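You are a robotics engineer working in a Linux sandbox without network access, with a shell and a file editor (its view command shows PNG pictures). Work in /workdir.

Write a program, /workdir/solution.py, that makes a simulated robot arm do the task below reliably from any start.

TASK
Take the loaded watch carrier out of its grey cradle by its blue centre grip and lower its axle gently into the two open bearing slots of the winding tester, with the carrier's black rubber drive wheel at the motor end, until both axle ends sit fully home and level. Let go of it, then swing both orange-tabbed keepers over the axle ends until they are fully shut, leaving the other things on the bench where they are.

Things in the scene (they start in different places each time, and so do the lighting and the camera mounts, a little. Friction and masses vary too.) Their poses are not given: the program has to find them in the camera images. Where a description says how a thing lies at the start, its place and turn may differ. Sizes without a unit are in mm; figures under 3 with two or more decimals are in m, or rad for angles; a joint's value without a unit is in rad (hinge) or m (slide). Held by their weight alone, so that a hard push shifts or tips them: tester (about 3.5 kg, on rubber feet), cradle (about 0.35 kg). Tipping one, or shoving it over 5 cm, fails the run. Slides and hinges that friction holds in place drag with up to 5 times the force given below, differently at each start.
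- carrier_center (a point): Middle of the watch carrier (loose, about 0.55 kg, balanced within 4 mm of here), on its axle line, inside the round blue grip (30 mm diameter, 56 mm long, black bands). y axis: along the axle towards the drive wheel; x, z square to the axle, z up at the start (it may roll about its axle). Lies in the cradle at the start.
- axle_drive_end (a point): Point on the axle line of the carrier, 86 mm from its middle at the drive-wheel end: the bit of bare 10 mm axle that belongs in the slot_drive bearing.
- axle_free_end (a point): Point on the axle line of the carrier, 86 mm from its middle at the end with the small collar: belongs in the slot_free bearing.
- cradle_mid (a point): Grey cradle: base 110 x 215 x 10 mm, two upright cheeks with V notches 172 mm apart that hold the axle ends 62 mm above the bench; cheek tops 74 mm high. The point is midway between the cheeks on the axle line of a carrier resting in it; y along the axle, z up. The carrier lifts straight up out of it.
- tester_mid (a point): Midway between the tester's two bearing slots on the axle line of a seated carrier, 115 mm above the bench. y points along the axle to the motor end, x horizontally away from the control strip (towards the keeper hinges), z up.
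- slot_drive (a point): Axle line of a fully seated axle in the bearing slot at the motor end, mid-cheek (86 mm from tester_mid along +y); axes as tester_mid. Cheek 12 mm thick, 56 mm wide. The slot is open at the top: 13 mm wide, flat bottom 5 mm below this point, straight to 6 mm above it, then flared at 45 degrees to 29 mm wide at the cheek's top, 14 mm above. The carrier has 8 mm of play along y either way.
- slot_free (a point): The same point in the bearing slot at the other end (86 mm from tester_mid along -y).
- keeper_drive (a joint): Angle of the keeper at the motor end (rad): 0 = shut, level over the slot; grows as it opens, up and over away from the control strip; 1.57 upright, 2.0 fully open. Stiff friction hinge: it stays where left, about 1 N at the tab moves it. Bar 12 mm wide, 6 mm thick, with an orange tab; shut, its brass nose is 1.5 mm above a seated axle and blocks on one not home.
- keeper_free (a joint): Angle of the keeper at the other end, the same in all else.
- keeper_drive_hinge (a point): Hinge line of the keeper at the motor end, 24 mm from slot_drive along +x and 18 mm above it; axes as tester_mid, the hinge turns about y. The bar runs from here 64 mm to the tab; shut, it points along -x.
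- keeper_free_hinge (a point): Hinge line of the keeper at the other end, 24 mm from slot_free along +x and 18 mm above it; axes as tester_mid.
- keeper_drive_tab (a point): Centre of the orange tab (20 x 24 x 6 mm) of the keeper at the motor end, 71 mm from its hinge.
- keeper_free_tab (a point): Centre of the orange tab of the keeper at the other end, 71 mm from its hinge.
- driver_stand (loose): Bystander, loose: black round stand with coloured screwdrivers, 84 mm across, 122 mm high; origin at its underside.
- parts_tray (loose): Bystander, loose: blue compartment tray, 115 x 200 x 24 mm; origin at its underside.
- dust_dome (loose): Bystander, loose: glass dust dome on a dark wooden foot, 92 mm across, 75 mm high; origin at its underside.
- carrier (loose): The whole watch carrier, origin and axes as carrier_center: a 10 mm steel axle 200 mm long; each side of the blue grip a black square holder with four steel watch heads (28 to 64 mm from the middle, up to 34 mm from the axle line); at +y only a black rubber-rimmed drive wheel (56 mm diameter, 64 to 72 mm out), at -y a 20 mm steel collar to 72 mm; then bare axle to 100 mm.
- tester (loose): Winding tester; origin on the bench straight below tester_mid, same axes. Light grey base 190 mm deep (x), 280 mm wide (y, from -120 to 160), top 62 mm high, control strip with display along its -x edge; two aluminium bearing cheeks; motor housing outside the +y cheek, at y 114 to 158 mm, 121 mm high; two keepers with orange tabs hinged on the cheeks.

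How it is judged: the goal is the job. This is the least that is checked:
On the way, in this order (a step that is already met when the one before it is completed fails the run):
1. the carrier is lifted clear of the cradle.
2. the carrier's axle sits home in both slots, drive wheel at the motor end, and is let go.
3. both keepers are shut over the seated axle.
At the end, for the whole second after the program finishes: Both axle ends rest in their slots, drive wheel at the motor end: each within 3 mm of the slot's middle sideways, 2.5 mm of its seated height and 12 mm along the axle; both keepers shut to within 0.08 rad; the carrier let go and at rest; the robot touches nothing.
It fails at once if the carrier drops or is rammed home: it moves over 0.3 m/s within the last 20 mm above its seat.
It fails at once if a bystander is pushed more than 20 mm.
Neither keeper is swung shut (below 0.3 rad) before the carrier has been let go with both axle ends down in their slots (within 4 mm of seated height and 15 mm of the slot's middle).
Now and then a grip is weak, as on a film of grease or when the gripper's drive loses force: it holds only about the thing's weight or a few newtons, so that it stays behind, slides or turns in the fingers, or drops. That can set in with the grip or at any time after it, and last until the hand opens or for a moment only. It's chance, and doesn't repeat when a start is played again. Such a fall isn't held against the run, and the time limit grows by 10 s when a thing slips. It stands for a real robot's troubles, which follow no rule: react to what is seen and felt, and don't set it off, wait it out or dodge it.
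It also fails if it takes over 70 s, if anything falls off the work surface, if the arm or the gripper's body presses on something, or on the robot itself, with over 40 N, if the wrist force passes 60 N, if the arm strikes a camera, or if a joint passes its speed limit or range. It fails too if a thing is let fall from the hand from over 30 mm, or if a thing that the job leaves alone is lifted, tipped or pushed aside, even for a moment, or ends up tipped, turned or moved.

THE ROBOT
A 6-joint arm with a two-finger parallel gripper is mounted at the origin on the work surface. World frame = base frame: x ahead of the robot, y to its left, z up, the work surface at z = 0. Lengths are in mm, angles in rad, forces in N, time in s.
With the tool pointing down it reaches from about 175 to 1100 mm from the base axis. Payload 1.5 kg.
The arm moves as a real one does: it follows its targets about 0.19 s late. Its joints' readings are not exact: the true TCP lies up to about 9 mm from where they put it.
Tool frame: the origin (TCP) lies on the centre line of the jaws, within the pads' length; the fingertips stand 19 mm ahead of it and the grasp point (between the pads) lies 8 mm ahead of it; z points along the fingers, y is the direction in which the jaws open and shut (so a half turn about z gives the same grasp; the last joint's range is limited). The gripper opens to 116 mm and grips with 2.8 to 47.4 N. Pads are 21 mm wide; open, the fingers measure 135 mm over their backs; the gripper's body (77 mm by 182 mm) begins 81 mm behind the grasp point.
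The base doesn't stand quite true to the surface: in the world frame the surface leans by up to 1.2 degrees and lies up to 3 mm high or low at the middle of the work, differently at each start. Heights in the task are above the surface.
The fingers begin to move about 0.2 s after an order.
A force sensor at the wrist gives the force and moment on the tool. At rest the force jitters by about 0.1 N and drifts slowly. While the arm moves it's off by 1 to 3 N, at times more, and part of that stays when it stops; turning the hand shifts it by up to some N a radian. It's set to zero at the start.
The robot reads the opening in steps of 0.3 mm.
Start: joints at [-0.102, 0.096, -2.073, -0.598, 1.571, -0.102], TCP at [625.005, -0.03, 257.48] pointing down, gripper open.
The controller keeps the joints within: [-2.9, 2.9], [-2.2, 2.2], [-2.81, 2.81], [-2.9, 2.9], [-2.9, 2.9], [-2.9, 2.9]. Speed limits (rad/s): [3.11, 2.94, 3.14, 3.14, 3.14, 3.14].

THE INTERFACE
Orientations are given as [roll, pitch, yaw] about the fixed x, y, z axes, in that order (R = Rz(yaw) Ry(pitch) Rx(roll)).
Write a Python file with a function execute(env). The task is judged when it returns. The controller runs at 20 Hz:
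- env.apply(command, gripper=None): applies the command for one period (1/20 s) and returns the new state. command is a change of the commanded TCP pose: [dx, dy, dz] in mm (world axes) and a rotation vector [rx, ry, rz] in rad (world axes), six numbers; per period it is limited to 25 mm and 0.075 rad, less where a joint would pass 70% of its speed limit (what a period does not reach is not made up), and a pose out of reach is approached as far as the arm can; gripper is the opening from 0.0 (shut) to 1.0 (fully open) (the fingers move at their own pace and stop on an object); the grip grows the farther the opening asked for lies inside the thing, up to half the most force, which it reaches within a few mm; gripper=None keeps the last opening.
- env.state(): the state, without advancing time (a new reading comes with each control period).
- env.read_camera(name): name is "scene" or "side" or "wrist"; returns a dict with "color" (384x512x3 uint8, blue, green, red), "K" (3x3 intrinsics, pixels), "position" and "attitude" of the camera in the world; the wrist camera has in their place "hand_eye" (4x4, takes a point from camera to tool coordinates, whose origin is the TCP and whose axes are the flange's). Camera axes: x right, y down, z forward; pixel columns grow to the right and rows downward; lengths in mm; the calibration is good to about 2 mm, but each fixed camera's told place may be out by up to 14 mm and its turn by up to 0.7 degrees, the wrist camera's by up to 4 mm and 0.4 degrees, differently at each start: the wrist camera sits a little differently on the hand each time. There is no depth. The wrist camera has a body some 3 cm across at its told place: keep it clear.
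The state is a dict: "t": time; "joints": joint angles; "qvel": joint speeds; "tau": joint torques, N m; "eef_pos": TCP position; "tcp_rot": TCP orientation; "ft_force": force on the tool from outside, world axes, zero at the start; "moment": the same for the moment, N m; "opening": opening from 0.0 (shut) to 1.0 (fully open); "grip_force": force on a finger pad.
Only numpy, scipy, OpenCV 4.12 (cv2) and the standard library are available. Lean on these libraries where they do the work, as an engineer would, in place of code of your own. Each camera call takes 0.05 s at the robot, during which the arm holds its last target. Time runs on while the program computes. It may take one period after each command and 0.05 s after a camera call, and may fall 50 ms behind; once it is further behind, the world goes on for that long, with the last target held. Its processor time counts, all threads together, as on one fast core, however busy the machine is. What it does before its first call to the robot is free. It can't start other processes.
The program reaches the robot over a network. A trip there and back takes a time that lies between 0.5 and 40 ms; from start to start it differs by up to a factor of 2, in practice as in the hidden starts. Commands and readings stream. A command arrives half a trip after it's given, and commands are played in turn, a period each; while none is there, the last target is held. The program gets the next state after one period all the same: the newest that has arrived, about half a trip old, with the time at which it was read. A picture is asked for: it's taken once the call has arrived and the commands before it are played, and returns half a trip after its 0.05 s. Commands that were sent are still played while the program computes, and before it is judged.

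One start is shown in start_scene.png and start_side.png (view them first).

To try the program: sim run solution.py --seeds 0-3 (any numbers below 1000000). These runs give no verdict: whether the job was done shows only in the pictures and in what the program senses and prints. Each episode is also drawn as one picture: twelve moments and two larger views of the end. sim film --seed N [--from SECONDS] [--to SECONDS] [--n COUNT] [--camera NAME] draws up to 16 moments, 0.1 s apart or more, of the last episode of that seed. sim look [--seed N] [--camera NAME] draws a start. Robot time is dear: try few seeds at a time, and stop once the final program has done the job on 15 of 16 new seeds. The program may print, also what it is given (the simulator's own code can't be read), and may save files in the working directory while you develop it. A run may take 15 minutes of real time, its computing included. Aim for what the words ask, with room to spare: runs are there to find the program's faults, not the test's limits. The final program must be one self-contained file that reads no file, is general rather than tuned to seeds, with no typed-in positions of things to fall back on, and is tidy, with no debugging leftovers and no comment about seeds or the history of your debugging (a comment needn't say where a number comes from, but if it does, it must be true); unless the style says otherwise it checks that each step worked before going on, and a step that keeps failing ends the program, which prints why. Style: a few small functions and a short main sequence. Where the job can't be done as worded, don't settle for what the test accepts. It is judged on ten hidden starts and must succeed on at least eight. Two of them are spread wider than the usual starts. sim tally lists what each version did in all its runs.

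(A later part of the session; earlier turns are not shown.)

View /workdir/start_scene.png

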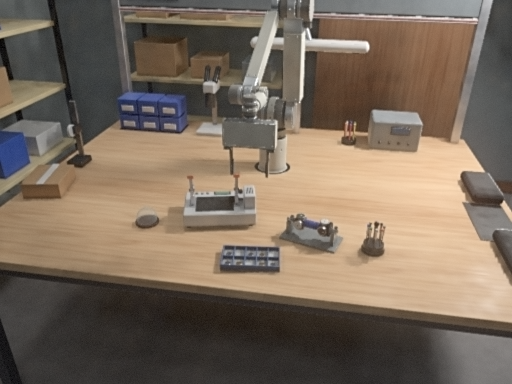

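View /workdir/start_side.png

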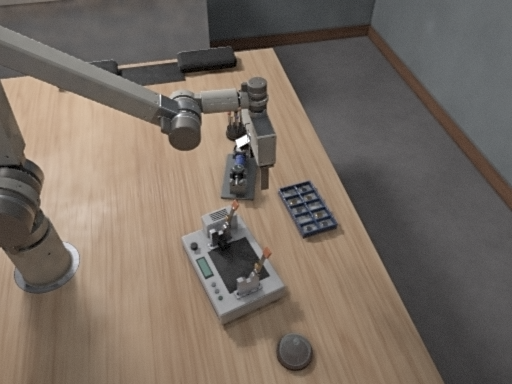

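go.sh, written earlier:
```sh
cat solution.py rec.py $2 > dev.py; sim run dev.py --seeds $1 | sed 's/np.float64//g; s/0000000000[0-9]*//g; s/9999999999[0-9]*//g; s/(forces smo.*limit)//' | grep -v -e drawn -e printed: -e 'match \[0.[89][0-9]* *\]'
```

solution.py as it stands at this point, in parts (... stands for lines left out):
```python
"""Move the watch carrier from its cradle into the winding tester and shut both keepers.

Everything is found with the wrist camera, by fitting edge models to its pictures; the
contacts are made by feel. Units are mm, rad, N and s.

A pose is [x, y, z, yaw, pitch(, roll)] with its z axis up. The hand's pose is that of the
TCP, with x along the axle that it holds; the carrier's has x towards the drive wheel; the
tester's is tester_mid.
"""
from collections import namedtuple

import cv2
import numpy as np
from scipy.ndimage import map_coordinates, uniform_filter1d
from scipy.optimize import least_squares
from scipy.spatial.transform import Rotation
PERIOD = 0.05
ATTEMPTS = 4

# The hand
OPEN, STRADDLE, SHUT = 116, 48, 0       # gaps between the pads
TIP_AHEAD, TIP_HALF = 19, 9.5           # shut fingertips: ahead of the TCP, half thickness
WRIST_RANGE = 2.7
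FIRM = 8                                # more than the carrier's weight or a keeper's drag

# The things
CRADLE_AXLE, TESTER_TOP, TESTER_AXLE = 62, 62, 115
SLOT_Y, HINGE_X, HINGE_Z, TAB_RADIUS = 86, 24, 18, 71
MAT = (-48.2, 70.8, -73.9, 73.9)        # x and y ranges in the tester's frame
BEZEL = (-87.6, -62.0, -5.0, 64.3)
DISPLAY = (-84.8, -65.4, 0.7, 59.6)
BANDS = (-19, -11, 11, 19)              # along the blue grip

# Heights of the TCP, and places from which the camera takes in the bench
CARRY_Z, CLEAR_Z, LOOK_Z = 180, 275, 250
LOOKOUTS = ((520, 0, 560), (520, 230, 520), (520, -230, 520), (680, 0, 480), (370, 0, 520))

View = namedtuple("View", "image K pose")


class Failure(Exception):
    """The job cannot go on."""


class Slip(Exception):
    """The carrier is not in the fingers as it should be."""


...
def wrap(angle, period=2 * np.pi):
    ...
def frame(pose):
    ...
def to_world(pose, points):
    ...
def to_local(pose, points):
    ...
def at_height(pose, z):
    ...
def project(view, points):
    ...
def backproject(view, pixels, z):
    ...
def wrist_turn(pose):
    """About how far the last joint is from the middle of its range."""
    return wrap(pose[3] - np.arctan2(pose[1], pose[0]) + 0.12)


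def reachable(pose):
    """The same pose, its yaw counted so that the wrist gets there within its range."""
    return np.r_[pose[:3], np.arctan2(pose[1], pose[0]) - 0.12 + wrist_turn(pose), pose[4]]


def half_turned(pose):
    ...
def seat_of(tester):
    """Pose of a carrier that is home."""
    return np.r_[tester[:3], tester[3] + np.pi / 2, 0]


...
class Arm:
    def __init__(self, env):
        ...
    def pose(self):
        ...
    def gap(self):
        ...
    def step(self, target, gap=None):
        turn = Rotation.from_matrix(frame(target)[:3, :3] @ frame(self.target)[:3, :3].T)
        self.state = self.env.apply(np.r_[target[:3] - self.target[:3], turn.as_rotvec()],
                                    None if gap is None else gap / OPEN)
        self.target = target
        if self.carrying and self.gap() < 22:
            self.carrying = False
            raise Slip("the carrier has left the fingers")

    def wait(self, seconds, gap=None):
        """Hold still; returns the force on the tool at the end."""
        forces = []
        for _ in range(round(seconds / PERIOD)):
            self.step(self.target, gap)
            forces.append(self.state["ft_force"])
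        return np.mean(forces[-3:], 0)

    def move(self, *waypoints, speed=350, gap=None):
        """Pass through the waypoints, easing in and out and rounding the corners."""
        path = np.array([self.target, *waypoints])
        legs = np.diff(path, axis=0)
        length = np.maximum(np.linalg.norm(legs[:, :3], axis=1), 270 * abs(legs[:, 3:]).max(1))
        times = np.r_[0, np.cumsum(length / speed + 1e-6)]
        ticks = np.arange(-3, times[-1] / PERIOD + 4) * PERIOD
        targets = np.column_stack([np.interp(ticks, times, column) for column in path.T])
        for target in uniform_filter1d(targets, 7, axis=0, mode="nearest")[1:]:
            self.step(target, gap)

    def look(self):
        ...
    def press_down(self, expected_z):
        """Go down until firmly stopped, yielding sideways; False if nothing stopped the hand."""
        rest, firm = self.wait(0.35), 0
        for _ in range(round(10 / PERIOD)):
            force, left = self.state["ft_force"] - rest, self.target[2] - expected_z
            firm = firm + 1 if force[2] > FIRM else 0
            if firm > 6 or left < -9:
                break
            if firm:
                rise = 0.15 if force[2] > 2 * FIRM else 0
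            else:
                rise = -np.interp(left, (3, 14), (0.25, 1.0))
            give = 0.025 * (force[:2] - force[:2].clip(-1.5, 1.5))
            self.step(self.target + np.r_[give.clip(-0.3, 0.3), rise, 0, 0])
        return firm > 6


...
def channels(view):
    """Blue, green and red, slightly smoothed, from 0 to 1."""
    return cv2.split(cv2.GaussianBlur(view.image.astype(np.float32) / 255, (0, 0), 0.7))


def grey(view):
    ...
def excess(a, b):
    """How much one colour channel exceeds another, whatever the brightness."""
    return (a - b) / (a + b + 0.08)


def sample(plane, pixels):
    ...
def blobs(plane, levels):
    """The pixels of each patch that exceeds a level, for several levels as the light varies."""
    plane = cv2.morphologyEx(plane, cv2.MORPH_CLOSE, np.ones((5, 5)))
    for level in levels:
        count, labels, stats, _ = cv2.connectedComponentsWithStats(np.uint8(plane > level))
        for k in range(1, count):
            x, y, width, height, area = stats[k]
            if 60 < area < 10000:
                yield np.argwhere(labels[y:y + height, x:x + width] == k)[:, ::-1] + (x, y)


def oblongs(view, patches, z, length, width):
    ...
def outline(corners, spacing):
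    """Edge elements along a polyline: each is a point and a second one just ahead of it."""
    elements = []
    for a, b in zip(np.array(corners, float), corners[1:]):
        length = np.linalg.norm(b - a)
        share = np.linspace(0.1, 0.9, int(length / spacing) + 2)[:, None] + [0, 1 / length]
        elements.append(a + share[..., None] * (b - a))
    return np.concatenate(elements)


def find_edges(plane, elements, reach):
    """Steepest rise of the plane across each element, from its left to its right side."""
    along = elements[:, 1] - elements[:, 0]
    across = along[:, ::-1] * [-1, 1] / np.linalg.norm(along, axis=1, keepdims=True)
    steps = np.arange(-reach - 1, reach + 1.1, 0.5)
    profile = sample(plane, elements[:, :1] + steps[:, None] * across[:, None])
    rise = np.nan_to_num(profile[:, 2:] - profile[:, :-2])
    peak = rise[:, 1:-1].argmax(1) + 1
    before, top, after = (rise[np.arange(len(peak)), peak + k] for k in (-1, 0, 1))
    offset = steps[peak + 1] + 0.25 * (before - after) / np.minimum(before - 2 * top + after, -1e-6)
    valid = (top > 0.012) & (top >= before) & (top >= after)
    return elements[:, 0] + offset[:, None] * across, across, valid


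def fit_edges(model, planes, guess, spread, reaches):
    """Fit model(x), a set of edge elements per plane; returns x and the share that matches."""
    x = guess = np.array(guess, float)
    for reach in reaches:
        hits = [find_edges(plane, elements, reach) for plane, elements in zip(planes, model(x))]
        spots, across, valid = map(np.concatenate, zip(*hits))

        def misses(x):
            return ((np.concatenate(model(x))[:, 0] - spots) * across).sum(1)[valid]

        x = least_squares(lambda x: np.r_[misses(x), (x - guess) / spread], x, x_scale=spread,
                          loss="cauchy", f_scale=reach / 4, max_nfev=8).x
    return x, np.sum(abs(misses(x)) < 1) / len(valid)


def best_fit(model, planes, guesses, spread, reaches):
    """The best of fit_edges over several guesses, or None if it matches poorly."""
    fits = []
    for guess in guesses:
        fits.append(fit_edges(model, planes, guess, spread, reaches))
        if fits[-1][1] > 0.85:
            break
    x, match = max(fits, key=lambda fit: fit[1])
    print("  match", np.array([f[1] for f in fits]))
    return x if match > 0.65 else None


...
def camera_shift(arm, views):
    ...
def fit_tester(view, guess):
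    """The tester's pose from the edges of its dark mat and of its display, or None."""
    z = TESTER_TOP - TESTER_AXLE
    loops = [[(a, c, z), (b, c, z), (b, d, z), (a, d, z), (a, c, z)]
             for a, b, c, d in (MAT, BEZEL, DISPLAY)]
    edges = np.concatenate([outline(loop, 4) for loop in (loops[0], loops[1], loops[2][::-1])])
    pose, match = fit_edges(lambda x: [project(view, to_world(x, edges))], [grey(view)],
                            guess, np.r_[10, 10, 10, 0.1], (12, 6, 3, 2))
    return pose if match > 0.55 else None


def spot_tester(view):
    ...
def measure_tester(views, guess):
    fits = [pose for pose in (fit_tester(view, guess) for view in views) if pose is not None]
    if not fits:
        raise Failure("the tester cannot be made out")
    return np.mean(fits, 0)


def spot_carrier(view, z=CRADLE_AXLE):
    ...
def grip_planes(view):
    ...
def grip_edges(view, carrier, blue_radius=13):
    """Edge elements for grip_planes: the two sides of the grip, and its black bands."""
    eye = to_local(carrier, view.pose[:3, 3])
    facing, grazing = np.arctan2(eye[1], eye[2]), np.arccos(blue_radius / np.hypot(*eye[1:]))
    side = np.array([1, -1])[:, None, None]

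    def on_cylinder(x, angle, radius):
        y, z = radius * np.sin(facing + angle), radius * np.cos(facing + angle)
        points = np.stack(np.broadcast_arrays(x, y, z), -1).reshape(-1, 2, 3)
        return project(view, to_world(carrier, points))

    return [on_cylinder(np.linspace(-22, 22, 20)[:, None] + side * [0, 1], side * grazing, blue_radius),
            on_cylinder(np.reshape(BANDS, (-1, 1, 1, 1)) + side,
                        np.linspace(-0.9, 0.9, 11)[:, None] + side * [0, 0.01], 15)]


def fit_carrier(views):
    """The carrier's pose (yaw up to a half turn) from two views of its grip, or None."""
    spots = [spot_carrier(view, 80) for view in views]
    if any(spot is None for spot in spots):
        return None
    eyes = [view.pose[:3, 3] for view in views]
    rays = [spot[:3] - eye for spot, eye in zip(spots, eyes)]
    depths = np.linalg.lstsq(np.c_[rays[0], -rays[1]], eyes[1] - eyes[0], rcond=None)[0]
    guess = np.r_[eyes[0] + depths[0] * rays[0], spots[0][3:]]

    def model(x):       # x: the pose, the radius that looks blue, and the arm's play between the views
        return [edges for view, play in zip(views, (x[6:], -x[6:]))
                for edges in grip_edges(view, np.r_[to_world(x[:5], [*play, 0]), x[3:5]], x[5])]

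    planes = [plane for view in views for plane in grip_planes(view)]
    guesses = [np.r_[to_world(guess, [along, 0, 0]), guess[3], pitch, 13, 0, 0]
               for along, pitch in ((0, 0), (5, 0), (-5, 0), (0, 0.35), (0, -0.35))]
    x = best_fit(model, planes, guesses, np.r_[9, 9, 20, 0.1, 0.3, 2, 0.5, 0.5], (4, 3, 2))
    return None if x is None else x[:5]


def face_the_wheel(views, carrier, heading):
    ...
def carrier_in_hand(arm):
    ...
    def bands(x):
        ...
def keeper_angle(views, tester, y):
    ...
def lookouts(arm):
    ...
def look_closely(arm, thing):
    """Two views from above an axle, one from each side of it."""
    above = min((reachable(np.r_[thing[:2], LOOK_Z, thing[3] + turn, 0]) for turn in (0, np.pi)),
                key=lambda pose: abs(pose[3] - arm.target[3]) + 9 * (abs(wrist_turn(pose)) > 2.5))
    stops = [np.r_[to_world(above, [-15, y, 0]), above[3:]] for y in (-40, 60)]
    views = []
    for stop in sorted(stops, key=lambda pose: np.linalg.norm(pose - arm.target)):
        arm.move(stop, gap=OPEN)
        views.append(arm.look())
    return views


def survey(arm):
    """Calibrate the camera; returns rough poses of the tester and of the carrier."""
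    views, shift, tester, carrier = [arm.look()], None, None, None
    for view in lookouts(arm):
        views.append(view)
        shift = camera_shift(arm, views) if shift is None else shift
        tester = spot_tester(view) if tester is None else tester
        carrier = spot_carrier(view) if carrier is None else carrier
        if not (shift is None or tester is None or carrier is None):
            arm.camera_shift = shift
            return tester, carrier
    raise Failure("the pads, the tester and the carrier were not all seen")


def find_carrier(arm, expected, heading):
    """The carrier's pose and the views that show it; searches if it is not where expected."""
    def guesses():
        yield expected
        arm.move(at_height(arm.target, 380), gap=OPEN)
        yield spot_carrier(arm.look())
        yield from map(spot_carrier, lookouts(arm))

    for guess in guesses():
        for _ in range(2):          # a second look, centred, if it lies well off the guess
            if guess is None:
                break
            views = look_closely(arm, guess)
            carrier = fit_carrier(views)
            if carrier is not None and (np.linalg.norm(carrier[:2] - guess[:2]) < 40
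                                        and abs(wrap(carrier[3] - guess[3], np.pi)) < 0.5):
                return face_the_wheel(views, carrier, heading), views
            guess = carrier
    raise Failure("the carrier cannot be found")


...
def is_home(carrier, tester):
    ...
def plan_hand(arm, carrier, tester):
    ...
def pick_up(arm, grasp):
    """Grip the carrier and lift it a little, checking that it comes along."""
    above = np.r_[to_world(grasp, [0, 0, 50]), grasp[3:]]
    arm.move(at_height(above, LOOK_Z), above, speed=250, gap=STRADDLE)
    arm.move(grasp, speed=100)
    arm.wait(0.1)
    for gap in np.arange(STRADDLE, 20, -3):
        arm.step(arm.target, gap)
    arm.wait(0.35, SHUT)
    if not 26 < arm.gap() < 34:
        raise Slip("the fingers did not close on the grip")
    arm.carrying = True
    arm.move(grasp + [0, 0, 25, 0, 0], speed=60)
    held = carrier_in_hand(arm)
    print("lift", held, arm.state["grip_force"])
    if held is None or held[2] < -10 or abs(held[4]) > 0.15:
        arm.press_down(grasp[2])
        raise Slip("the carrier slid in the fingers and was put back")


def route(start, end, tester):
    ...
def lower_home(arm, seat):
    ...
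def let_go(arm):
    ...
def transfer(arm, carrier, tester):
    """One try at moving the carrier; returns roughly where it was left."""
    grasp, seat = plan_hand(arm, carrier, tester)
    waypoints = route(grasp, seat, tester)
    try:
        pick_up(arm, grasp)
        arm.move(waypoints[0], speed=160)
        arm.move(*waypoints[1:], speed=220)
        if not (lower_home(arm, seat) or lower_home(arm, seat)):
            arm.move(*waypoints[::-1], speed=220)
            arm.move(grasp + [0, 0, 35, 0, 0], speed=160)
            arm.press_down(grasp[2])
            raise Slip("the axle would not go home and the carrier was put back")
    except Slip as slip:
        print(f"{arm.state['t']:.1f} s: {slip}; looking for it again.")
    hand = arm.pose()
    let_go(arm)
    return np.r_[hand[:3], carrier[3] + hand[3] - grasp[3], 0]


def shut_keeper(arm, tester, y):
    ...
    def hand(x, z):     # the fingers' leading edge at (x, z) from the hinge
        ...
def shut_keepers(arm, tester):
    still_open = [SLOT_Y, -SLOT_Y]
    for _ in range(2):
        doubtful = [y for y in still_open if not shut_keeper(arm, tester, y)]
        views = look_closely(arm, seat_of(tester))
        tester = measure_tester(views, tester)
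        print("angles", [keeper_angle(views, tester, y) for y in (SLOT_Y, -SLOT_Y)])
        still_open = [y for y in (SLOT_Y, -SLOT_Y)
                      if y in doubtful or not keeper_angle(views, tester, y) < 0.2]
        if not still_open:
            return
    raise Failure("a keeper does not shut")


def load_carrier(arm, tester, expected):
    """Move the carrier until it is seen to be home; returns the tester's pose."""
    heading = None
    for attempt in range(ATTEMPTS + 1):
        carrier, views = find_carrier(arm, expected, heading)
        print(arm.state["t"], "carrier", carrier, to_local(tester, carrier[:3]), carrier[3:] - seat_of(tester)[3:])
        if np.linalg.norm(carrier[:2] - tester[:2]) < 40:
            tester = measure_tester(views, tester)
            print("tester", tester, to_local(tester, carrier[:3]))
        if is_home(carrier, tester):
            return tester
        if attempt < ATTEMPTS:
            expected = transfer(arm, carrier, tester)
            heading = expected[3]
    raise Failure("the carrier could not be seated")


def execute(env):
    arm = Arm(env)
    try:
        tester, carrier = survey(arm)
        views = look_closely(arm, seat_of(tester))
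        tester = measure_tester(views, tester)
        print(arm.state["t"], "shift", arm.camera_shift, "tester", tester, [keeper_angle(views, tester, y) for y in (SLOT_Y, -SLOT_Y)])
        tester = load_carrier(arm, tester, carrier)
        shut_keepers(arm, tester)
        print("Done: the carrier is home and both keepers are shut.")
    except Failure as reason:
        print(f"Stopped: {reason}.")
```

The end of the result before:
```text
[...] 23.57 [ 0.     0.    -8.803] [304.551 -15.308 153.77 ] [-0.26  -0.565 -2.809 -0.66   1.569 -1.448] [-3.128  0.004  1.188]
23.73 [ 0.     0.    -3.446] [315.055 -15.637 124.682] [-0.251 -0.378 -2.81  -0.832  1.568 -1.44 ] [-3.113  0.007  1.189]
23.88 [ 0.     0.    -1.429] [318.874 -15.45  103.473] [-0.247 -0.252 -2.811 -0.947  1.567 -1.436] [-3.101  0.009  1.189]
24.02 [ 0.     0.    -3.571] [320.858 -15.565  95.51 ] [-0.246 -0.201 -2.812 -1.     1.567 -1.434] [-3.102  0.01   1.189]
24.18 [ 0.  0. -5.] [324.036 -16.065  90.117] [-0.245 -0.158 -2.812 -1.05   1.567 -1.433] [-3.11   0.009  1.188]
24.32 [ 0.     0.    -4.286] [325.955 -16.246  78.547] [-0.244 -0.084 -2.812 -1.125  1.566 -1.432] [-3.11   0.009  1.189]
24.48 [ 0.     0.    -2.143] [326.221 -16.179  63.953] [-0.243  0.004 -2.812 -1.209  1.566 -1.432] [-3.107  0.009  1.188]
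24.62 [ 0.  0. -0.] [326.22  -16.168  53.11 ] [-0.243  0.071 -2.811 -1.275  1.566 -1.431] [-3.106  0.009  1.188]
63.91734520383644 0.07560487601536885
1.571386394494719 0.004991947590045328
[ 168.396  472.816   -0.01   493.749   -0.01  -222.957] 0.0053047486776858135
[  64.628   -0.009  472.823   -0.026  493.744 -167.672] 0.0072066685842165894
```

```bash
cd /workdir; cp solution.py v1.py; cat > solution.py <<'E'
"""Move the watch carrier from its cradle into the winding tester and shut both keepers.

Things are found with the wrist camera, by fitting edge models to its pictures; the contacts
are made by feel. Units are mm, rad, N and s.

A pose is [x, y, z, yaw, pitch, roll] with its z axis up. The hand's pose is that of the TCP,
with x along the axle that it holds; the carrier's has x towards the drive wheel; the
tester's is tester_mid.
"""
from collections import namedtuple

import cv2
import numpy as np
from scipy.ndimage import map_coordinates, uniform_filter1d
from scipy.optimize import least_squares
from scipy.spatial.transform import Rotation

PERIOD = 0.05
ATTEMPTS = 4

# The hand
OPEN, STRADDLE, SHUT = 116, 48, 0       # gaps between the pads
TIP_AHEAD, TIP_HALF = 19, 9.5           # shut fingertips: ahead of the TCP, half thickness
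BODY = np.mgrid[-39:39:7j, -91:91:15j, 73:190:9j].reshape(3, -1).T
FIRM = 8                                # more than the carrier's weight or a keeper's drag

# The things
CRADLE_AXLE, TESTER_TOP, TESTER_AXLE = 62, 62, 115      # heights above the bench
BANDS = (-19, -11, 11, 19)                              # along the blue grip
SLOTS, HINGE_X, HINGE_Z, TAB_RADIUS = (86, -86), 24, 18, 71
MAT = (-48.2, 70.8, -73.9, 73.9)                        # x and y ranges in the tester's frame
BEZEL = (-87.6, -62.0, -5.0, 64.3)
DISPLAY = (-84.8, -65.4, 0.7, 59.6)
TESTER_BOXES = np.array(                                # base, motor, cheeks, open keepers
    [[(-95, -120, -115), (95, 160, -53)], [(-45, 114, -53), (45, 158, 6)]]
    + [[(-28, y - 6, -53), (28, y + 6, 14)] for y in SLOTS]
    + [[(25, y - 12, 14), (62, y + 12, 99)] for y in SLOTS])

# Heights of the TCP, and places from which the camera takes in the bench
CARRY_Z, LOOK_Z, CLEAR_Z = 180, 250, 275
LOOKOUTS = ((520, 0, 560), (520, 230, 520), (520, -230, 520), (680, 0, 480), (370, 0, 520))

View = namedtuple("View", "image K pose")


class Failure(Exception):
    """The job cannot go on."""


class Mishap(Exception):
    """This try at moving the carrier has gone wrong; another may work."""


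# ---------------------------------------------------------------- geometry

def wrap(angle, period=2 * np.pi):
    return (angle + period / 2) % period - period / 2


def pose_at(position, yaw=0.0, pitch=0.0, roll=0.0):
    return np.r_[position, yaw, pitch, roll]


def frame(pose):
    matrix = np.eye(4)
    matrix[:3, :3], matrix[:3, 3] = Rotation.from_euler("ZYX", pose[3:]).as_matrix(), pose[:3]
    return matrix


def to_world(pose, points):
    return np.asarray(points) @ frame(pose)[:3, :3].T + pose[:3]


def to_local(pose, points):
    return (points - pose[:3]) @ frame(pose)[:3, :3]


def shifted(pose, offset):
    """The pose moved along its own axes."""
    return np.r_[to_world(pose, offset), pose[3:]]


def at_height(pose, z):
    return np.r_[pose[:2], z, pose[3:]]


def half_turned(pose):
    return pose_at(pose[:3], pose[3] + np.pi, -pose[4], -pose[5])


def seat_of(tester):
    """Pose of a carrier that is home."""
    return pose_at(tester[:3], tester[3] + np.pi / 2)


def project(view, points):
    rays = (points - view.pose[:3, 3]) @ view.pose[:3, :3] @ view.K.T
    return rays[..., :2] / rays[..., 2:]


def backproject(view, pixels, z):
    rays = np.c_[pixels, np.ones(len(pixels))] @ np.linalg.inv(view.K).T @ view.pose[:3, :3].T
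    return view.pose[:3, 3] + rays * (z - view.pose[2, 3]) / rays[:, 2:]


# ---------------------------------------------------------------- the robot

def wrist_turn(hand):
    """About how far the last joint is from the middle of its range."""
    return wrap(hand[3] - np.arctan2(hand[1], hand[0]) + 0.12)


def unwound(hand):
    """The same pose, its yaw counted so that the wrist gets there within its range."""
    return pose_at(hand[:3], np.arctan2(hand[1], hand[0]) - 0.12 + wrist_turn(hand), *hand[4:])


def in_reach(hand):
    """Low down, the elbow's limit keeps the hand off the base, less so if it leans outwards."""
    radius = np.linalg.norm(hand[:2])
    lean = frame(hand)[:2, 2] @ hand[:2] / radius
    return radius > 340 - 250 * lean and abs(wrist_turn(hand)) < 2.7


class Arm:
    def __init__(self, env):
        self.env, self.state = env, env.state()
        self.target = pose_at(self.state["eef_pos"], self.state["tcp_rot"][2])
        self.camera_shift = np.zeros(3)
        self.carrying = False

    def pose(self):
        roll, pitch, yaw = self.state["tcp_rot"]
        yaw = self.target[3] + wrap(yaw - self.target[3])
        return pose_at(self.state["eef_pos"], yaw, pitch, wrap(roll - np.pi))

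    def gap(self):
        return self.state["opening"] * OPEN

    def step(self, target, gap=None):
        turn = Rotation.from_matrix(frame(target)[:3, :3] @ frame(self.target)[:3, :3].T)
        self.state = self.env.apply(np.r_[target[:3] - self.target[:3], turn.as_rotvec()],
                                    None if gap is None else gap / OPEN)
        self.target = target
        if self.carrying and self.gap() < 22:
            raise Mishap("the carrier has left the fingers")

    def wait(self, seconds, gap=None):
        """Hold still; returns the force on the tool at the end."""
        forces = []
        for _ in range(round(seconds / PERIOD)):
            self.step(self.target, gap)
            forces.append(self.state["ft_force"])
        return np.mean(forces[-3:], 0)

    def move(self, *waypoints, speed=350, gap=None):
        """Pass through the waypoints, easing in and out and rounding the corners."""
        path = np.array([self.target, *waypoints])
        legs = np.diff(path, axis=0)
        length = np.maximum(np.linalg.norm(legs[:, :3], axis=1), 270 * abs(legs[:, 3:]).max(1))
        times = np.r_[0, np.cumsum(length / speed + 1e-6)]
        ticks = np.arange(-3, times[-1] / PERIOD + 4) * PERIOD
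        targets = np.column_stack([np.interp(ticks, times, column) for column in path.T])
        for target in uniform_filter1d(targets, 7, axis=0, mode="nearest")[1:]:
            self.step(target, gap)

    def settle(self):
        """Come to rest; False if a limit has kept the arm from its target, which is then given up."""
        for _ in range(2):
            self.wait(0.35)
            if np.all(abs(self.pose() - self.target) < (4, 4, 4, 0.02, 0.02, 0.02)):
                return True
        self.target = self.pose()
        return False

    def look(self):
        self.settle()
        shot, self.state = self.env.read_camera("wrist"), self.env.state()
        tool = frame(self.pose()) @ np.diag([1, -1, -1, 1])
        return View(shot["color"], shot["K"],
                    tool @ frame(pose_at(self.camera_shift)) @ shot["hand_eye"])

    def press_down(self, expected_z):
        """Go down until firmly stopped, yielding sideways; False if nothing stopped the hand."""
        rest, firm = self.wait(0.35), 0
        for _ in range(round(10 / PERIOD)):
            force, left = self.state["ft_force"] - rest, self.target[2] - expected_z
            firm = firm + 1 if force[2] > FIRM else 0
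            if firm > 6 or left < -9:
                break
            if firm:
                rise = 0.15 if force[2] > 2 * FIRM else 0
            else:
                rise = -np.interp(left, (3, 14), (0.25, 1.0))
            give = 0.025 * (force[:2] - force[:2].clip(-1.5, 1.5))
            self.step(self.target + pose_at([*give.clip(-0.3, 0.3), rise]))
        return firm > 6


# ---------------------------------------------------------------- picture tools

def channels(view):
    """Blue, green and red, slightly smoothed, from 0 to 1."""
    return cv2.split(cv2.GaussianBlur(view.image.astype(np.float32) / 255, (0, 0), 0.7))


def grey(view):
    return sum(channels(view)) / 3


def excess(a, b):
    """How much one colour channel exceeds another, whatever the brightness."""
    return (a - b) / (a + b + 0.08)


def sample(plane, pixels):
    return map_coordinates(plane, [pixels[..., 1], pixels[..., 0]], order=1, cval=np.nan)


def blobs(plane, levels):
    """The pixels of each patch that exceeds a level, for several levels as the light varies."""
    plane = cv2.morphologyEx(plane, cv2.MORPH_CLOSE, np.ones((5, 5)))
    for level in levels:
        count, labels, stats, _ = cv2.connectedComponentsWithStats(np.uint8(plane > level))
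        for k in range(1, count):
            x, y, width, height, area = stats[k]
            if 60 < area < 10000:
                yield np.argwhere(labels[y:y + height, x:x + width] == k)[:, ::-1] + (x, y)


def oblongs(view, patches, z, length, width):
    """Poses (yaw up to a half turn) of the solid patches of about this size, best first."""
    found = []
    for pixels in patches:
        points = backproject(view, pixels, z)
        variance, axes = np.linalg.eigh(np.cov(points[:, :2].T))
        misfit = abs(np.log(np.sqrt(12 * variance + 1) / (width, length))).max()
        if misfit < 0.45 and len(pixels) ** 2 > 92 * np.linalg.det(np.cov(pixels.T)):
            found.append((misfit, pose_at(points.mean(0), np.arctan2(axes[1, 1], axes[0, 1]))))
    return [pose for _, pose in sorted(found, key=lambda entry: entry[0])]


def outline(corners, spacing):
    """Edge elements along a polyline: each is a point and a second one just ahead of it."""
    elements = []
    for a, b in zip(np.array(corners, float), corners[1:]):
        length = np.linalg.norm(b - a)
        share = np.linspace(0.1, 0.9, int(length / spacing) + 2)[:, None] + [0, 1 / length]
        elements.append(a + share[..., None] * (b - a))
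    return np.concatenate(elements)


def find_edges(plane, elements, reach):
    """Steepest rise of the plane across each element, from its left to its right side."""
    along = elements[:, 1] - elements[:, 0]
    across = along[:, ::-1] * [-1, 1] / np.linalg.norm(along, axis=1, keepdims=True)
    steps = np.arange(-reach - 1, reach + 1.1, 0.5)
    profile = sample(plane, elements[:, :1] + steps[:, None] * across[:, None])
    rise = np.nan_to_num(profile[:, 2:] - profile[:, :-2])
    peak = rise[:, 1:-1].argmax(1) + 1
    before, top, after = (rise[np.arange(len(peak)), peak + k] for k in (-1, 0, 1))
    offset = steps[peak + 1] + 0.25 * (before - after) / np.minimum(before - 2 * top + after, -1e-6)
    valid = (top > 0.012) & (top >= before) & (top >= after)
    return elements[:, 0] + offset[:, None] * across, across, valid


def fit_edges(model, planes, guess, spread, reaches):
    """Fit model(x), a set of edge elements per plane; returns x and the share that matches."""
    x = guess = np.array(guess, float)
    for reach in reaches:
        hits = [find_edges(plane, elements, reach) for plane, elements in zip(planes, model(x))]
        spots, across, valid = map(np.concatenate, zip(*hits))

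        def misses(x):
            return ((np.concatenate(model(x))[:, 0] - spots) * across).sum(1)[valid]

        x = least_squares(lambda x: np.r_[misses(x), (x - guess) / spread], x, x_scale=spread,
                          loss="cauchy", f_scale=reach / 4, max_nfev=8).x
    return x, np.sum(abs(misses(x)) < 1) / len(valid)


def best_fit(model, planes, guesses, spread, reaches):
    """The best of fit_edges over several guesses, or None if it matches poorly."""
    fits = []
    for guess in guesses:
        fits.append(fit_edges(model, planes, guess, spread, reaches))
        if fits[-1][1] > 0.8:
            break
    x, match = max(fits, key=lambda fit: fit[1])
    print("  match", np.array([f[1] for f in fits]))  #D
    return x if match > 0.65 else None


# ---------------------------------------------------------------- seeing things

def camera_shift(hand, views):
    """How far the camera sits from its told place, from the outline of the open pads, or None."""
    plane = np.max([grey(view) for view in views], 0)       # brightens what is behind the pads
    plane = np.minimum(plane, np.median(plane))
    pads = np.concatenate([outline([(-10, 58, 8), (-10, 58, -16), (10, 58, -16)], 1.5),
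                           outline([(10, -58, -16), (-10, -58, -16), (-10, -58, 14)], 1.5)])
    shift, match = fit_edges(lambda x: [project(views[-1], to_world(hand, pads - x * (1, -1, -1)))],
                             [plane], np.zeros(3), np.full(3, 4.0), (16, 8, 3, 2))
    return shift if match > 0.8 and abs(shift).max() < 9 else None


def fit_tester(view, guess):
    """The tester's pose from the edges of its dark mat and of its display, or None."""
    z = TESTER_TOP - TESTER_AXLE
    mat, bezel, display = ([(a, c, z), (b, c, z), (b, d, z), (a, d, z), (a, c, z)]
                           for a, b, c, d in (MAT, BEZEL, DISPLAY))
    edges = np.concatenate([outline(loop, 4) for loop in (mat, bezel, display[::-1])])
    x, match = fit_edges(lambda x: [project(view, to_world(pose_at(x[:3], x[3]), edges))],
                         [grey(view)], guess[:4], np.r_[10, 10, 10, 0.1], (12, 6, 3, 2))
    return pose_at(x[:3], x[3]) if match > 0.55 else None


def spot_tester(view):
    """The tester's pose from afar, starting from its green display, or None."""
    blue, green, red = channels(view)
    patches = blobs(excess(green, np.maximum(red, blue - 0.04)), (0.03, 0.05, 0.07))
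    to_middle = [-np.mean(DISPLAY[:2]), -np.mean(DISPLAY[2:]), TESTER_AXLE - TESTER_TOP]
    for display in oblongs(view, patches, TESTER_TOP, 59, 20):
        for turn in (-np.pi / 2, np.pi / 2):
            tester = fit_tester(view, shifted(pose_at(display[:3], display[3] + turn), to_middle))
            if tester is not None:
                return tester
    return None


def measure_tester(views, guess):
    fits = [pose for pose in (fit_tester(view, guess) for view in views) if pose is not None]
    if not fits:
        raise Failure("the tester cannot be made out")
    return np.mean(fits, 0)


def spot_carrier(view, z=CRADLE_AXLE):
    """Rough pose of the blue grip if it lies at height z, or None."""
    blue, _, red = channels(view)
    patches = blobs(excess(blue, red), (0.08, 0.14, 0.2, 0.28))
    return next(iter(oblongs(view, patches, z, 58, 28)), None)


def grip_planes(view):
    blue, _, red = channels(view)
    return [blue - red, blue]


def grip_edges(view, carrier, blue_radius=13):
    """Edge elements for grip_planes: the two sides of the grip, and its black bands."""
    eye = to_local(carrier, view.pose[:3, 3])
    facing, grazing = np.arctan2(eye[1], eye[2]), np.arccos(blue_radius / np.hypot(*eye[1:]))
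    side = np.array([1, -1])[:, None, None]

    def on_cylinder(x, angle, radius):
        y, z = radius * np.sin(facing + angle), radius * np.cos(facing + angle)
        points = np.stack(np.broadcast_arrays(x, y, z), -1).reshape(-1, 2, 3)
        return project(view, to_world(carrier, points))

    along, around = np.linspace(-22, 22, 20)[:, None], np.linspace(-0.9, 0.9, 11)[:, None]
    return [on_cylinder(along + side * [0, 1], side * grazing, blue_radius),
            on_cylinder(np.reshape(BANDS, (-1, 1, 1, 1)) + side, around + side * [0, 0.01], 15)]


def fit_carrier(views):
    """The carrier's pose (yaw up to a half turn) from two views of its grip, or None."""
    spots = [spot_carrier(view, 80) for view in views]
    if any(spot is None for spot in spots):
        return None
    eyes = [view.pose[:3, 3] for view in views]
    rays = [spot[:3] - eye for spot, eye in zip(spots, eyes)]
    depths = np.linalg.lstsq(np.c_[rays[0], -rays[1]], eyes[1] - eyes[0], rcond=None)[0]
    guess = pose_at(eyes[0] + depths[0] * rays[0], spots[0][3])

    def model(x):       # x: the pose, the radius that looks blue, the arm's play between the views
        return [edges for view, play in zip(views, (x[6:], -x[6:]))
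                for edges in grip_edges(view, shifted(np.r_[x[:5], 0], [*play, 0]), x[5])]

    planes = [plane for view in views for plane in grip_planes(view)]
    guesses = [np.r_[to_world(guess, [along, 0, 0]), guess[3], pitch, 13, 0, 0]
               for pitch in (0, 0.4, -0.4) for along in (0, 5, -5)]
    x = best_fit(model, planes, guesses, np.r_[9, 9, 20, 0.1, 0.3, 2, 0.5, 0.5], (4, 3, 2))
    return None if x is None else np.r_[x[:5], 0]


def face_the_wheel(views, carrier, heading):
    """Turn the pose towards the end with the black wheel; heading is where that last pointed."""
    angle, x = np.meshgrid(np.linspace(-1.5, 1.5, 16), (64, 66, 68))
    wheel = np.stack([x, 24 * np.sin(angle), 24 * np.cos(angle)], -1)
    ahead, behind = (np.nanpercentile([sample(grey(view), project(view, to_world(end, wheel)))
                                       for view in views], 75) + 0.02
                     for end in (carrier, half_turned(carrier)))
    memory = 0 if heading is None else 0.8 * np.cos(carrier[3] - heading)
    print("  wheel %.2f %.2f" % (np.log(behind / ahead), memory))  #D
    return carrier if np.log(behind / ahead) + memory > 0 else half_turned(carrier)


def carrier_in_hand(arm):
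    """The carrier's pose in the hand's frame, from the bands of its grip, or None."""
    view = arm.look()
    view = view._replace(pose=np.linalg.inv(frame(arm.pose())) @ view.pose)

    def held(x):
        return pose_at([x[0], 0, x[1]], pitch=x[2])

    guesses = [(0, z, pitch) for pitch in (0, 0.3, -0.3) for z in (0, -8, -16, 8)]
    x = best_fit(lambda x: grip_edges(view, held(x))[1:], grip_planes(view)[1:],
                 guesses, np.r_[5, 10, 0.2], (8, 4, 2))
    return None if x is None else held(x)


def keeper_angle(views, tester, y):
    """Angle of the keeper at y, from the top of its orange tab; nan if that cannot be seen."""
    angles = np.arange(-0.3, 2.2, 0.01)
    arc = to_world(tester, np.c_[HINGE_X - TAB_RADIUS * np.cos(angles), np.full(len(angles), y),
                                 HINGE_Z + 3 + TAB_RADIUS * np.sin(angles)])
    votes = np.zeros(len(angles))
    for view in views:
        _, green, red = channels(view)
        for pixels in blobs(excess(red, green), (0.135, 0.165, 0.195)):
            miss = np.linalg.norm(project(view, arc) - pixels.mean(0), axis=1)
            votes += len(pixels) * np.maximum(0, 1 - (miss / 7) ** 2)
    return angles[votes.argmax()] if votes.any() else np.nan


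# ---------------------------------------------------------------- looking around

def lookouts(arm):
    for spot in LOOKOUTS:
        arm.move(pose_at(spot), gap=OPEN)
        yield arm.look()


def look_closely(arm, axle):
    """Two views from above an axle, one from each side of it."""
    level = pose_at([*axle[:2], LOOK_Z], axle[3])
    above = min(unwound(level), unwound(half_turned(level)),
                key=lambda hand: (abs(wrist_turn(hand)) > 2.4, abs(hand[3] - arm.target[3])))
    stops = [shifted(above, [-15, y, 0]) for y in (-40, 60)]
    views = []
    for stop in sorted(stops, key=lambda hand: np.linalg.norm(hand - arm.target)):
        arm.move(stop, gap=OPEN)
        views.append(arm.look())
    return views


def survey(arm):
    """Calibrate the camera; returns the tester's pose and a rough one of the carrier."""
    views, shift, tester, carrier = [arm.look()], None, None, None
    for view in lookouts(arm):
        views.append(view)
        shift = camera_shift(arm.pose(), views) if shift is None else shift
        tester = spot_tester(view) if tester is None else tester
        carrier = spot_carrier(view) if carrier is None else carrier
        if not (shift is None or tester is None or carrier is None):
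            arm.camera_shift = shift
            return measure_tester(look_closely(arm, seat_of(tester)), tester), carrier
    raise Failure("the pads, the tester and the carrier were not all seen")


def find_carrier(arm, expected, heading):
    """The carrier's pose and the views that show it; searches if it is not where expected."""
    def guesses():
        yield expected
        arm.move(at_height(arm.target, 400))
        yield spot_carrier(arm.look())
        yield from map(spot_carrier, lookouts(arm))

    for guess in guesses():
        for _ in range(2):          # a second look, centred, if it lies well off the guess
            if guess is None:
                break
            views = look_closely(arm, guess)
            carrier = fit_carrier(views)
            if carrier is not None and (np.linalg.norm(carrier[:2] - guess[:2]) < 45
                                        and abs(wrap(carrier[3] - guess[3], np.pi)) < 0.5):
                return face_the_wheel(views, carrier, heading), views
            guess = spot_carrier(views[-1]) if carrier is None else carrier
    raise Failure("the carrier cannot be found")


# ---------------------------------------------------------------- moving the carrier

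def is_home(carrier, tester):
    offset = np.r_[to_local(tester, carrier[:3]), wrap(carrier[3:5] - seat_of(tester)[3:5])]
    return np.all(abs(offset) < (5, 12, 6, 0.05, 0.08))


def clear_of(tester, hand):
    """Whether the gripper's body keeps its distance from the tester."""
    points = to_local(tester, to_world(hand, BODY))[:, None]
    return np.linalg.norm(points - points.clip(TESTER_BOXES[:, 0], TESTER_BOXES[:, 1]), axis=2).min() > 5


def plan_hand(arm, carrier, tester):
    """Hand poses at the carrier and at its seat; the hand leans about the axle only if it must."""
    pitch = carrier[4] if abs(carrier[4]) > 0.08 else 0
    back_off = 7 if carrier[2] < tester[2] - 70 else 0      # keeps the fingertips off the bench
    for lean in (0, 0.15, -0.15, 0.3, -0.3, 0.42, -0.42):
        grasp = shifted(pose_at(carrier[:3], carrier[3], pitch, lean), [0, 0, back_off])
        plans = [(unwound(grasp), unwound(seat_of(tester))),
                 (unwound(half_turned(grasp)), unwound(half_turned(seat_of(tester))))]
        plans = [plan for plan in plans if all(map(in_reach, plan))]
        if plans and clear_of(tester, grasp):
            return min(plans, key=lambda plan: abs(plan[0][3] - arm.target[3]))
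    raise Failure("the carrier lies where the hand cannot get at it")


def pick_up(arm, grasp):
    """Grip the carrier and lift it a little, checking that it comes along."""
    arm.move(shifted(grasp, [0, 0, LOOK_Z - grasp[2]]), shifted(grasp, [0, 0, 45]),
             speed=250, gap=STRADDLE)
    if not arm.settle():
        raise Mishap("the hand did not arrive above the carrier")
    arm.move(grasp, speed=100)
    arm.wait(0.1)
    for gap in np.arange(STRADDLE, 20, -3):
        arm.step(arm.target, gap)
    arm.wait(0.35, SHUT)
    if not 26 < arm.gap() < 34:
        raise Mishap("the fingers did not close on the grip")
    arm.carrying = True
    arm.move(at_height(grasp, grasp[2] + 25), speed=60)
    held = carrier_in_hand(arm)
    print("lift", grasp, held, arm.state["grip_force"])  #D
    if held is None or held[2] < -13 or abs(held[4]) > 0.2:
        arm.press_down(grasp[2])
        raise Mishap("the carrier slid in the fingers and was put back")


def route(start, end, tester):
    """Waypoints that keep low and come in over the control strip, in front of the open keepers."""
    x, y, _ = to_local(tester, start[:3])
    hover = at_height(end, CARRY_Z)
    if x < 15 and abs(y) < 15 and abs(start[3] - end[3]) < 0.2:
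        return [at_height(start, CARRY_Z), hover]
    entry, front = (np.r_[to_world(tester, [-60, at, 0])[:2], hover[2:]]
                    for at in (np.clip(y, -210, 210), 0))
    z = CLEAR_Z if x > -100 and abs(y) < 210 else CARRY_Z   # over the keepers if it is among them
    return [at_height(start, z), at_height(entry, z), front, hover]


def lower_home(arm, seat):
    """Lower the axle into the slots, allowing for how it is held; True if it went home."""
    held = carrier_in_hand(arm)
    home, margin = seat, np.inf
    if held is not None:
        home, margin = shifted(seat, -held[:3]), 22 + 100 * abs(held[4])
    arm.move(at_height(home, CARRY_Z), at_height(home, min(home[2] + margin, CARRY_Z)), speed=70)
    arm.press_down(home[2])
    print("seat", held, end=" ")  #D
    held = carrier_in_hand(arm)
    print(held, arm.pose() - home)  #D
    if arm.pose()[2] + (0 if held is None else held[2]) < seat[2] + 7:
        return True
    arm.move(at_height(seat, CARRY_Z), speed=70)
    return False


def let_go(arm):
    arm.carrying = False
    arm.wait(0.45, STRADDLE)
    clear = shifted(arm.target, [0, 0, max(LOOK_Z - arm.target[2], 0) / frame(arm.target)[2, 2]])
    arm.move(clear, speed=200)


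def transfer(arm, carrier, tester):
    """One try at moving the carrier; returns roughly where it was left."""
    grasp, seat = plan_hand(arm, carrier, tester)
    waypoints = route(grasp, seat, tester)
    try:
        pick_up(arm, grasp)
        arm.move(waypoints[0], speed=160)
        arm.move(*waypoints[1:], speed=200)
        if not (lower_home(arm, seat) or lower_home(arm, seat)):
            arm.move(*waypoints[::-1], speed=200)
            arm.move(at_height(grasp, grasp[2] + 35), speed=160)
            arm.press_down(grasp[2])
            raise Mishap("the axle would not go home and the carrier was put back")
    except Mishap as mishap:
        print(f"At {arm.state['t']:.1f} s {mishap}.")
    hand = arm.pose()
    let_go(arm)
    return pose_at(hand[:3], carrier[3] + hand[3] - grasp[3])


def load_carrier(arm, tester, expected):
    """Move the carrier until it is seen to be home; returns the tester's pose as last seen."""
    heading = None
    for tries_left in range(ATTEMPTS, -1, -1):
        carrier, views = find_carrier(arm, expected, heading)
        if np.linalg.norm(carrier[:2] - tester[:2]) < 30:
            tester = measure_tester(views, tester)
        print(arm.state["t"], "carrier", carrier[:5], to_local(tester, carrier[:3]), (carrier - seat_of(tester))[3:5], "tester", tester[:4])  #D
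        if is_home(carrier, tester):
            return tester
        if tries_left:
            expected = transfer(arm, carrier, tester)
            heading = expected[3]
    raise Failure("the carrier could not be seated")


# ---------------------------------------------------------------- the keepers

def shut_keeper(arm, tester, y):
    """Sweep the tab over with the shut fingers and press it down; True if it felt shut."""
    def hand(x, z):     # with the fingertips' leading edge at (x, z) from the hinge
        tcp = to_world(tester, [HINGE_X + x + TIP_HALF, y, HINGE_Z + z + TIP_AHEAD])
        return pose_at(tcp, arm.target[3])

    arc = [hand(3 * np.sin(a) - 68 * np.cos(a), 3 * np.cos(a) + 68 * np.sin(a))
           for a in np.linspace(np.pi / 2, 0.12, 12)]
    arm.move(hand(52, 100), gap=SHUT)
    arm.move(hand(50, 62), speed=150)
    arm.move(*arc, speed=90)
    shut_z = hand(-68, 3)[2]
    felt_shut = arm.press_down(shut_z) and arm.pose()[2] < shut_z + 4
    print("keeper", felt_shut, "%.1f" % (arm.pose()[2] - shut_z))  #D
    arm.move(at_height(arm.target, LOOK_Z + 5), speed=250)
    return felt_shut


def shut_keepers(arm, tester):
    still_open = SLOTS
    for _ in range(2):
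        doubtful = [y for y in still_open if not shut_keeper(arm, tester, y)]
        views = look_closely(arm, seat_of(tester))
        tester = measure_tester(views, tester)
        print("angles", np.array([keeper_angle(views, tester, y) for y in SLOTS]))  #D
        still_open = [y for y in SLOTS if y in doubtful or not keeper_angle(views, tester, y) < 0.2]
        if not still_open:
            return
    raise Failure("a keeper does not shut")


def execute(env):
    arm = Arm(env)
    try:
        tester, carrier = survey(arm)
        tester = load_carrier(arm, tester, carrier)
        shut_keepers(arm, tester)
        print("Done: the carrier is home and both keepers are shut.")
    except Failure as reason:
        print(f"Stopped: {reason}.")
E
(echo "CASES={89765:(3.4,.6,30.5),93899:(3.4,.6,30.5),21272:(3.0,.6,30.5),42854:(3.9,.6,30.5)}"; cat inj_base.py) > inj.py; sh go.sh 0-3 inj.py
```

```text
seed 0: ran (54.46 s, 0.92 s of it while the program computed)
  peaks : {'wrist_N': 22.88, 'joint_speed': 0.39}
      wheel 0.65 0.00
    8.4333 carrier [ 585.776 -149.594   60.435    1.728   -0.046] [ 181.137 -375.262  -55.728] [ 0.444 -0.046] tester [518.178 261.579 116.163  -0.287]
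    CASE (3.4, 0.6, 30.5)
    lift [ 585.776 -149.594   60.435    1.728    0.       0.   ] [ 0.277  0.    -2.581  0.    -0.03   0.   ] 23.695573210716248
    inject at 14.975 [488.234 -29.844 181.887]
    At 16.0 s the carrier has left the fingers.
      match [0.684 0.863]
      wheel 0.62 0.80
    21.4333 carrier [338.365  58.235  27.669   1.272  -0.021] [-114.955 -245.899  -88.494] [-0.012 -0.021] tester [518.178 261.579 116.163  -0.287]
      match [0.341 0.852]
    lift [338.365  58.235  34.669   1.272   0.      0.   ] [ 1.061  0.    -6.119  0.    -0.024  0.   ] 23.700644373893738
      match [0.284 0.875]
    seat [ 0.626  0.    -6.914  0.    -0.016  0.   ]   match [0.239 0.852]
    [ 0.349  0.    -7.382  0.    -0.007  0.   ] [ 2.099  0.465 -0.332 -0.    -0.004 -0.005]
      wheel 0.65 0.80
    37.6583 carrier [518.371 261.718 115.412   1.28   -0.011] [ 0.134 -0.06  -0.774] [-0.005 -0.011] tester [518.26  261.813 116.187  -0.286]
    keeper True 0.3
    keeper True -1.2
    angles [-0.01  0.01]
    Done: the carrier is home and both keepers are shut.
    d/r_89765.pkl
seed 1: ran (54.44 s, 1.32 s of it while the program computed)
  peaks : {'wrist_N': 20.82, 'joint_speed': 0.39}
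    /workdir/dev.py:353: RuntimeWarning: invalid value encountered in arccos
      facing, grazing = np.arctan2(eye[1], eye[2]), np.arccos(blue_radius / np.hypot(*eye[1:]))
      wheel 0.73 0.00
    8.125 carrier [424.782 243.096  59.785   1.505  -0.007] [-15.865 345.45  -53.098] [-0.333 -0.007] tester [531.435 -85.861 112.884   0.268]
    CASE (3.4, 0.6, 30.5)
    lift [424.782 243.096  59.785  -1.636  -0.     -0.   ] [ 0.735  0.     1.384  0.    -0.02   0.   ] 23.694810569286346
    inject at 14.6583 [427.998  89.771 184.595]
    At 15.7 s the carrier has left the fingers.
      match [0.793 0.645 0.434 0.461 0.309 0.398 0.32  0.777 0.445]
      wheel 0.48 0.80
    21.65 carrier [318.2    25.321  29.842   1.843  -0.014] [-176.242  163.613  -83.041] [ 0.005 -0.014] tester [531.435 -85.861 112.884   0.268]
      match [0.216 0.955]
    lift [319.207  25.603  36.764  -1.298  -0.     -0.15 ] [ 0.306  0.    -7.674  0.     0.011  0.   ] 23.699567019939423
      match [0.295 0.886]
    seat [ 0.346  0.    -7.574  0.     0.011  0.   ]   match [0.25  0.841]
    [ 0.681  0.    -7.042  0.     0.004  0.   ] [ 2.244 -0.478 -0.998 -0.    -0.003  0.006]
      match [1.]
      wheel 0.26 0.80
    38.0167 carrier [534.111 -85.8   111.79    1.838  -0.005] [ 2.706 -1.174 -0.849] [-0.003 -0.005] tester [531.19  -85.389 112.639   0.269]
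    keeper True -0.1
    keeper True -0.8
    angles [-0.02 -0.03]
    Done: the carrier is home and both keepers are shut.
    d/r_93899.pkl
seed 2: ran (54.03 s, 0.86 s of it while the program computed)
  peaks : {'wrist_N': 21.95, 'joint_speed': 0.4}
      wheel 0.55 0.00
    7.925 carrier [ 613.42  -126.136   56.871    1.252   -0.037] [ 142.919 -247.019  -56.32 ] [-0.072 -0.037] tester [535.121 148.297 113.191  -0.247]
    CASE (3.0, 0.6, 30.5)
    lift [ 613.42  -126.136   56.871    1.252    0.       0.   ] [-1.039  0.    -2.586  0.    -0.01   0.   ] 23.681733012199402
    inject at 14.0667 [ 550.8   -100.465  181.031]
    At 15.1 s the carrier has left the fingers.
      match [0.668 0.863]
      wheel 0.60 0.79
    20.425 carrier [338.689 -30.502  23.859   1.197  -0.033] [-146.845 -221.339  -89.332] [-0.128 -0.033] tester [535.121 148.297 113.191  -0.247]
    lift [338.689 -30.502  30.859   1.197   0.      0.   ] [-0.409  0.    -7.219  0.    -0.016  0.   ] 23.689717054367065
    [-0.577  0.    -7.554  0.    -0.012  0.   ] [ 1.543  0.206 -1.106 -0.    -0.001 -0.004]
      wheel 0.55 0.80
    36.7083 carrier [534.319 149.07  112.615   1.325  -0.013] [-0.917  0.155 -0.378] [-0.002 -0.013] tester [535.172 148.698 112.994  -0.244]
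    keeper True -0.9
    keeper True -3.1
    angles [0. 0.]
    Done: the carrier is home and both keepers are shut.
    d/r_21272.pkl
seed 3: ran (56.51 s, 0.92 s of it while the program computed)
  peaks : {'wrist_N': 21.38, 'joint_speed': 0.4}
      wheel 0.79 0.00
    8.3417 carrier [545.932 220.839  56.079   1.331   0.016] [ -5.181 368.573 -51.239] [-0.29   0.016] tester [ 569.608 -147.009  107.318    0.05 ]
    CASE (3.9, 0.6, 30.5)
    lift [545.932 220.839  56.079  -1.81   -0.     -0.   ] [-0.755  0.    -2.109  0.     0.005  0.   ] 23.69684189558029
    inject at 15.4167 [504.139  -6.545 182.54 ]
    At 16.4 s the carrier has left the fingers.
      wheel 0.80 0.80
    23.1833 carrier [ 333.787 -103.362   17.288    1.51    -0.002] [-233.332   55.43   -90.03 ] [-0.111 -0.002] tester [ 569.608 -147.009  107.318    0.05 ]
      match [0.295 0.932]
    lift [ 333.787 -103.362   24.288   -1.632   -0.      -0.   ] [ 0.559  0.    -7.522  0.     0.004  0.   ] 23.68829905986786
      match [0.216 0.909]
    seat [ 0.8    0.    -7.139  0.    -0.     0.   ]   match [0.284 0.932]
    [ 0.072  0.    -8.17   0.     0.016  0.   ] [ 0.365 -0.105 -0.105  0.    -0.002  0.005]
      wheel 0.27 0.80
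    39.0833 carrier [ 568.058 -146.229  107.424    1.615   -0.009] [-1.615  0.973  0.145] [-0.005 -0.009] tester [ 569.72  -147.12   107.279    0.05 ]
    keeper True -2.1
    keeper True -3.1
    angles [-0.07  0.04]
    Done: the carrier is home and both keepers are shut.
    d/r_42854.pkl
4 run
```

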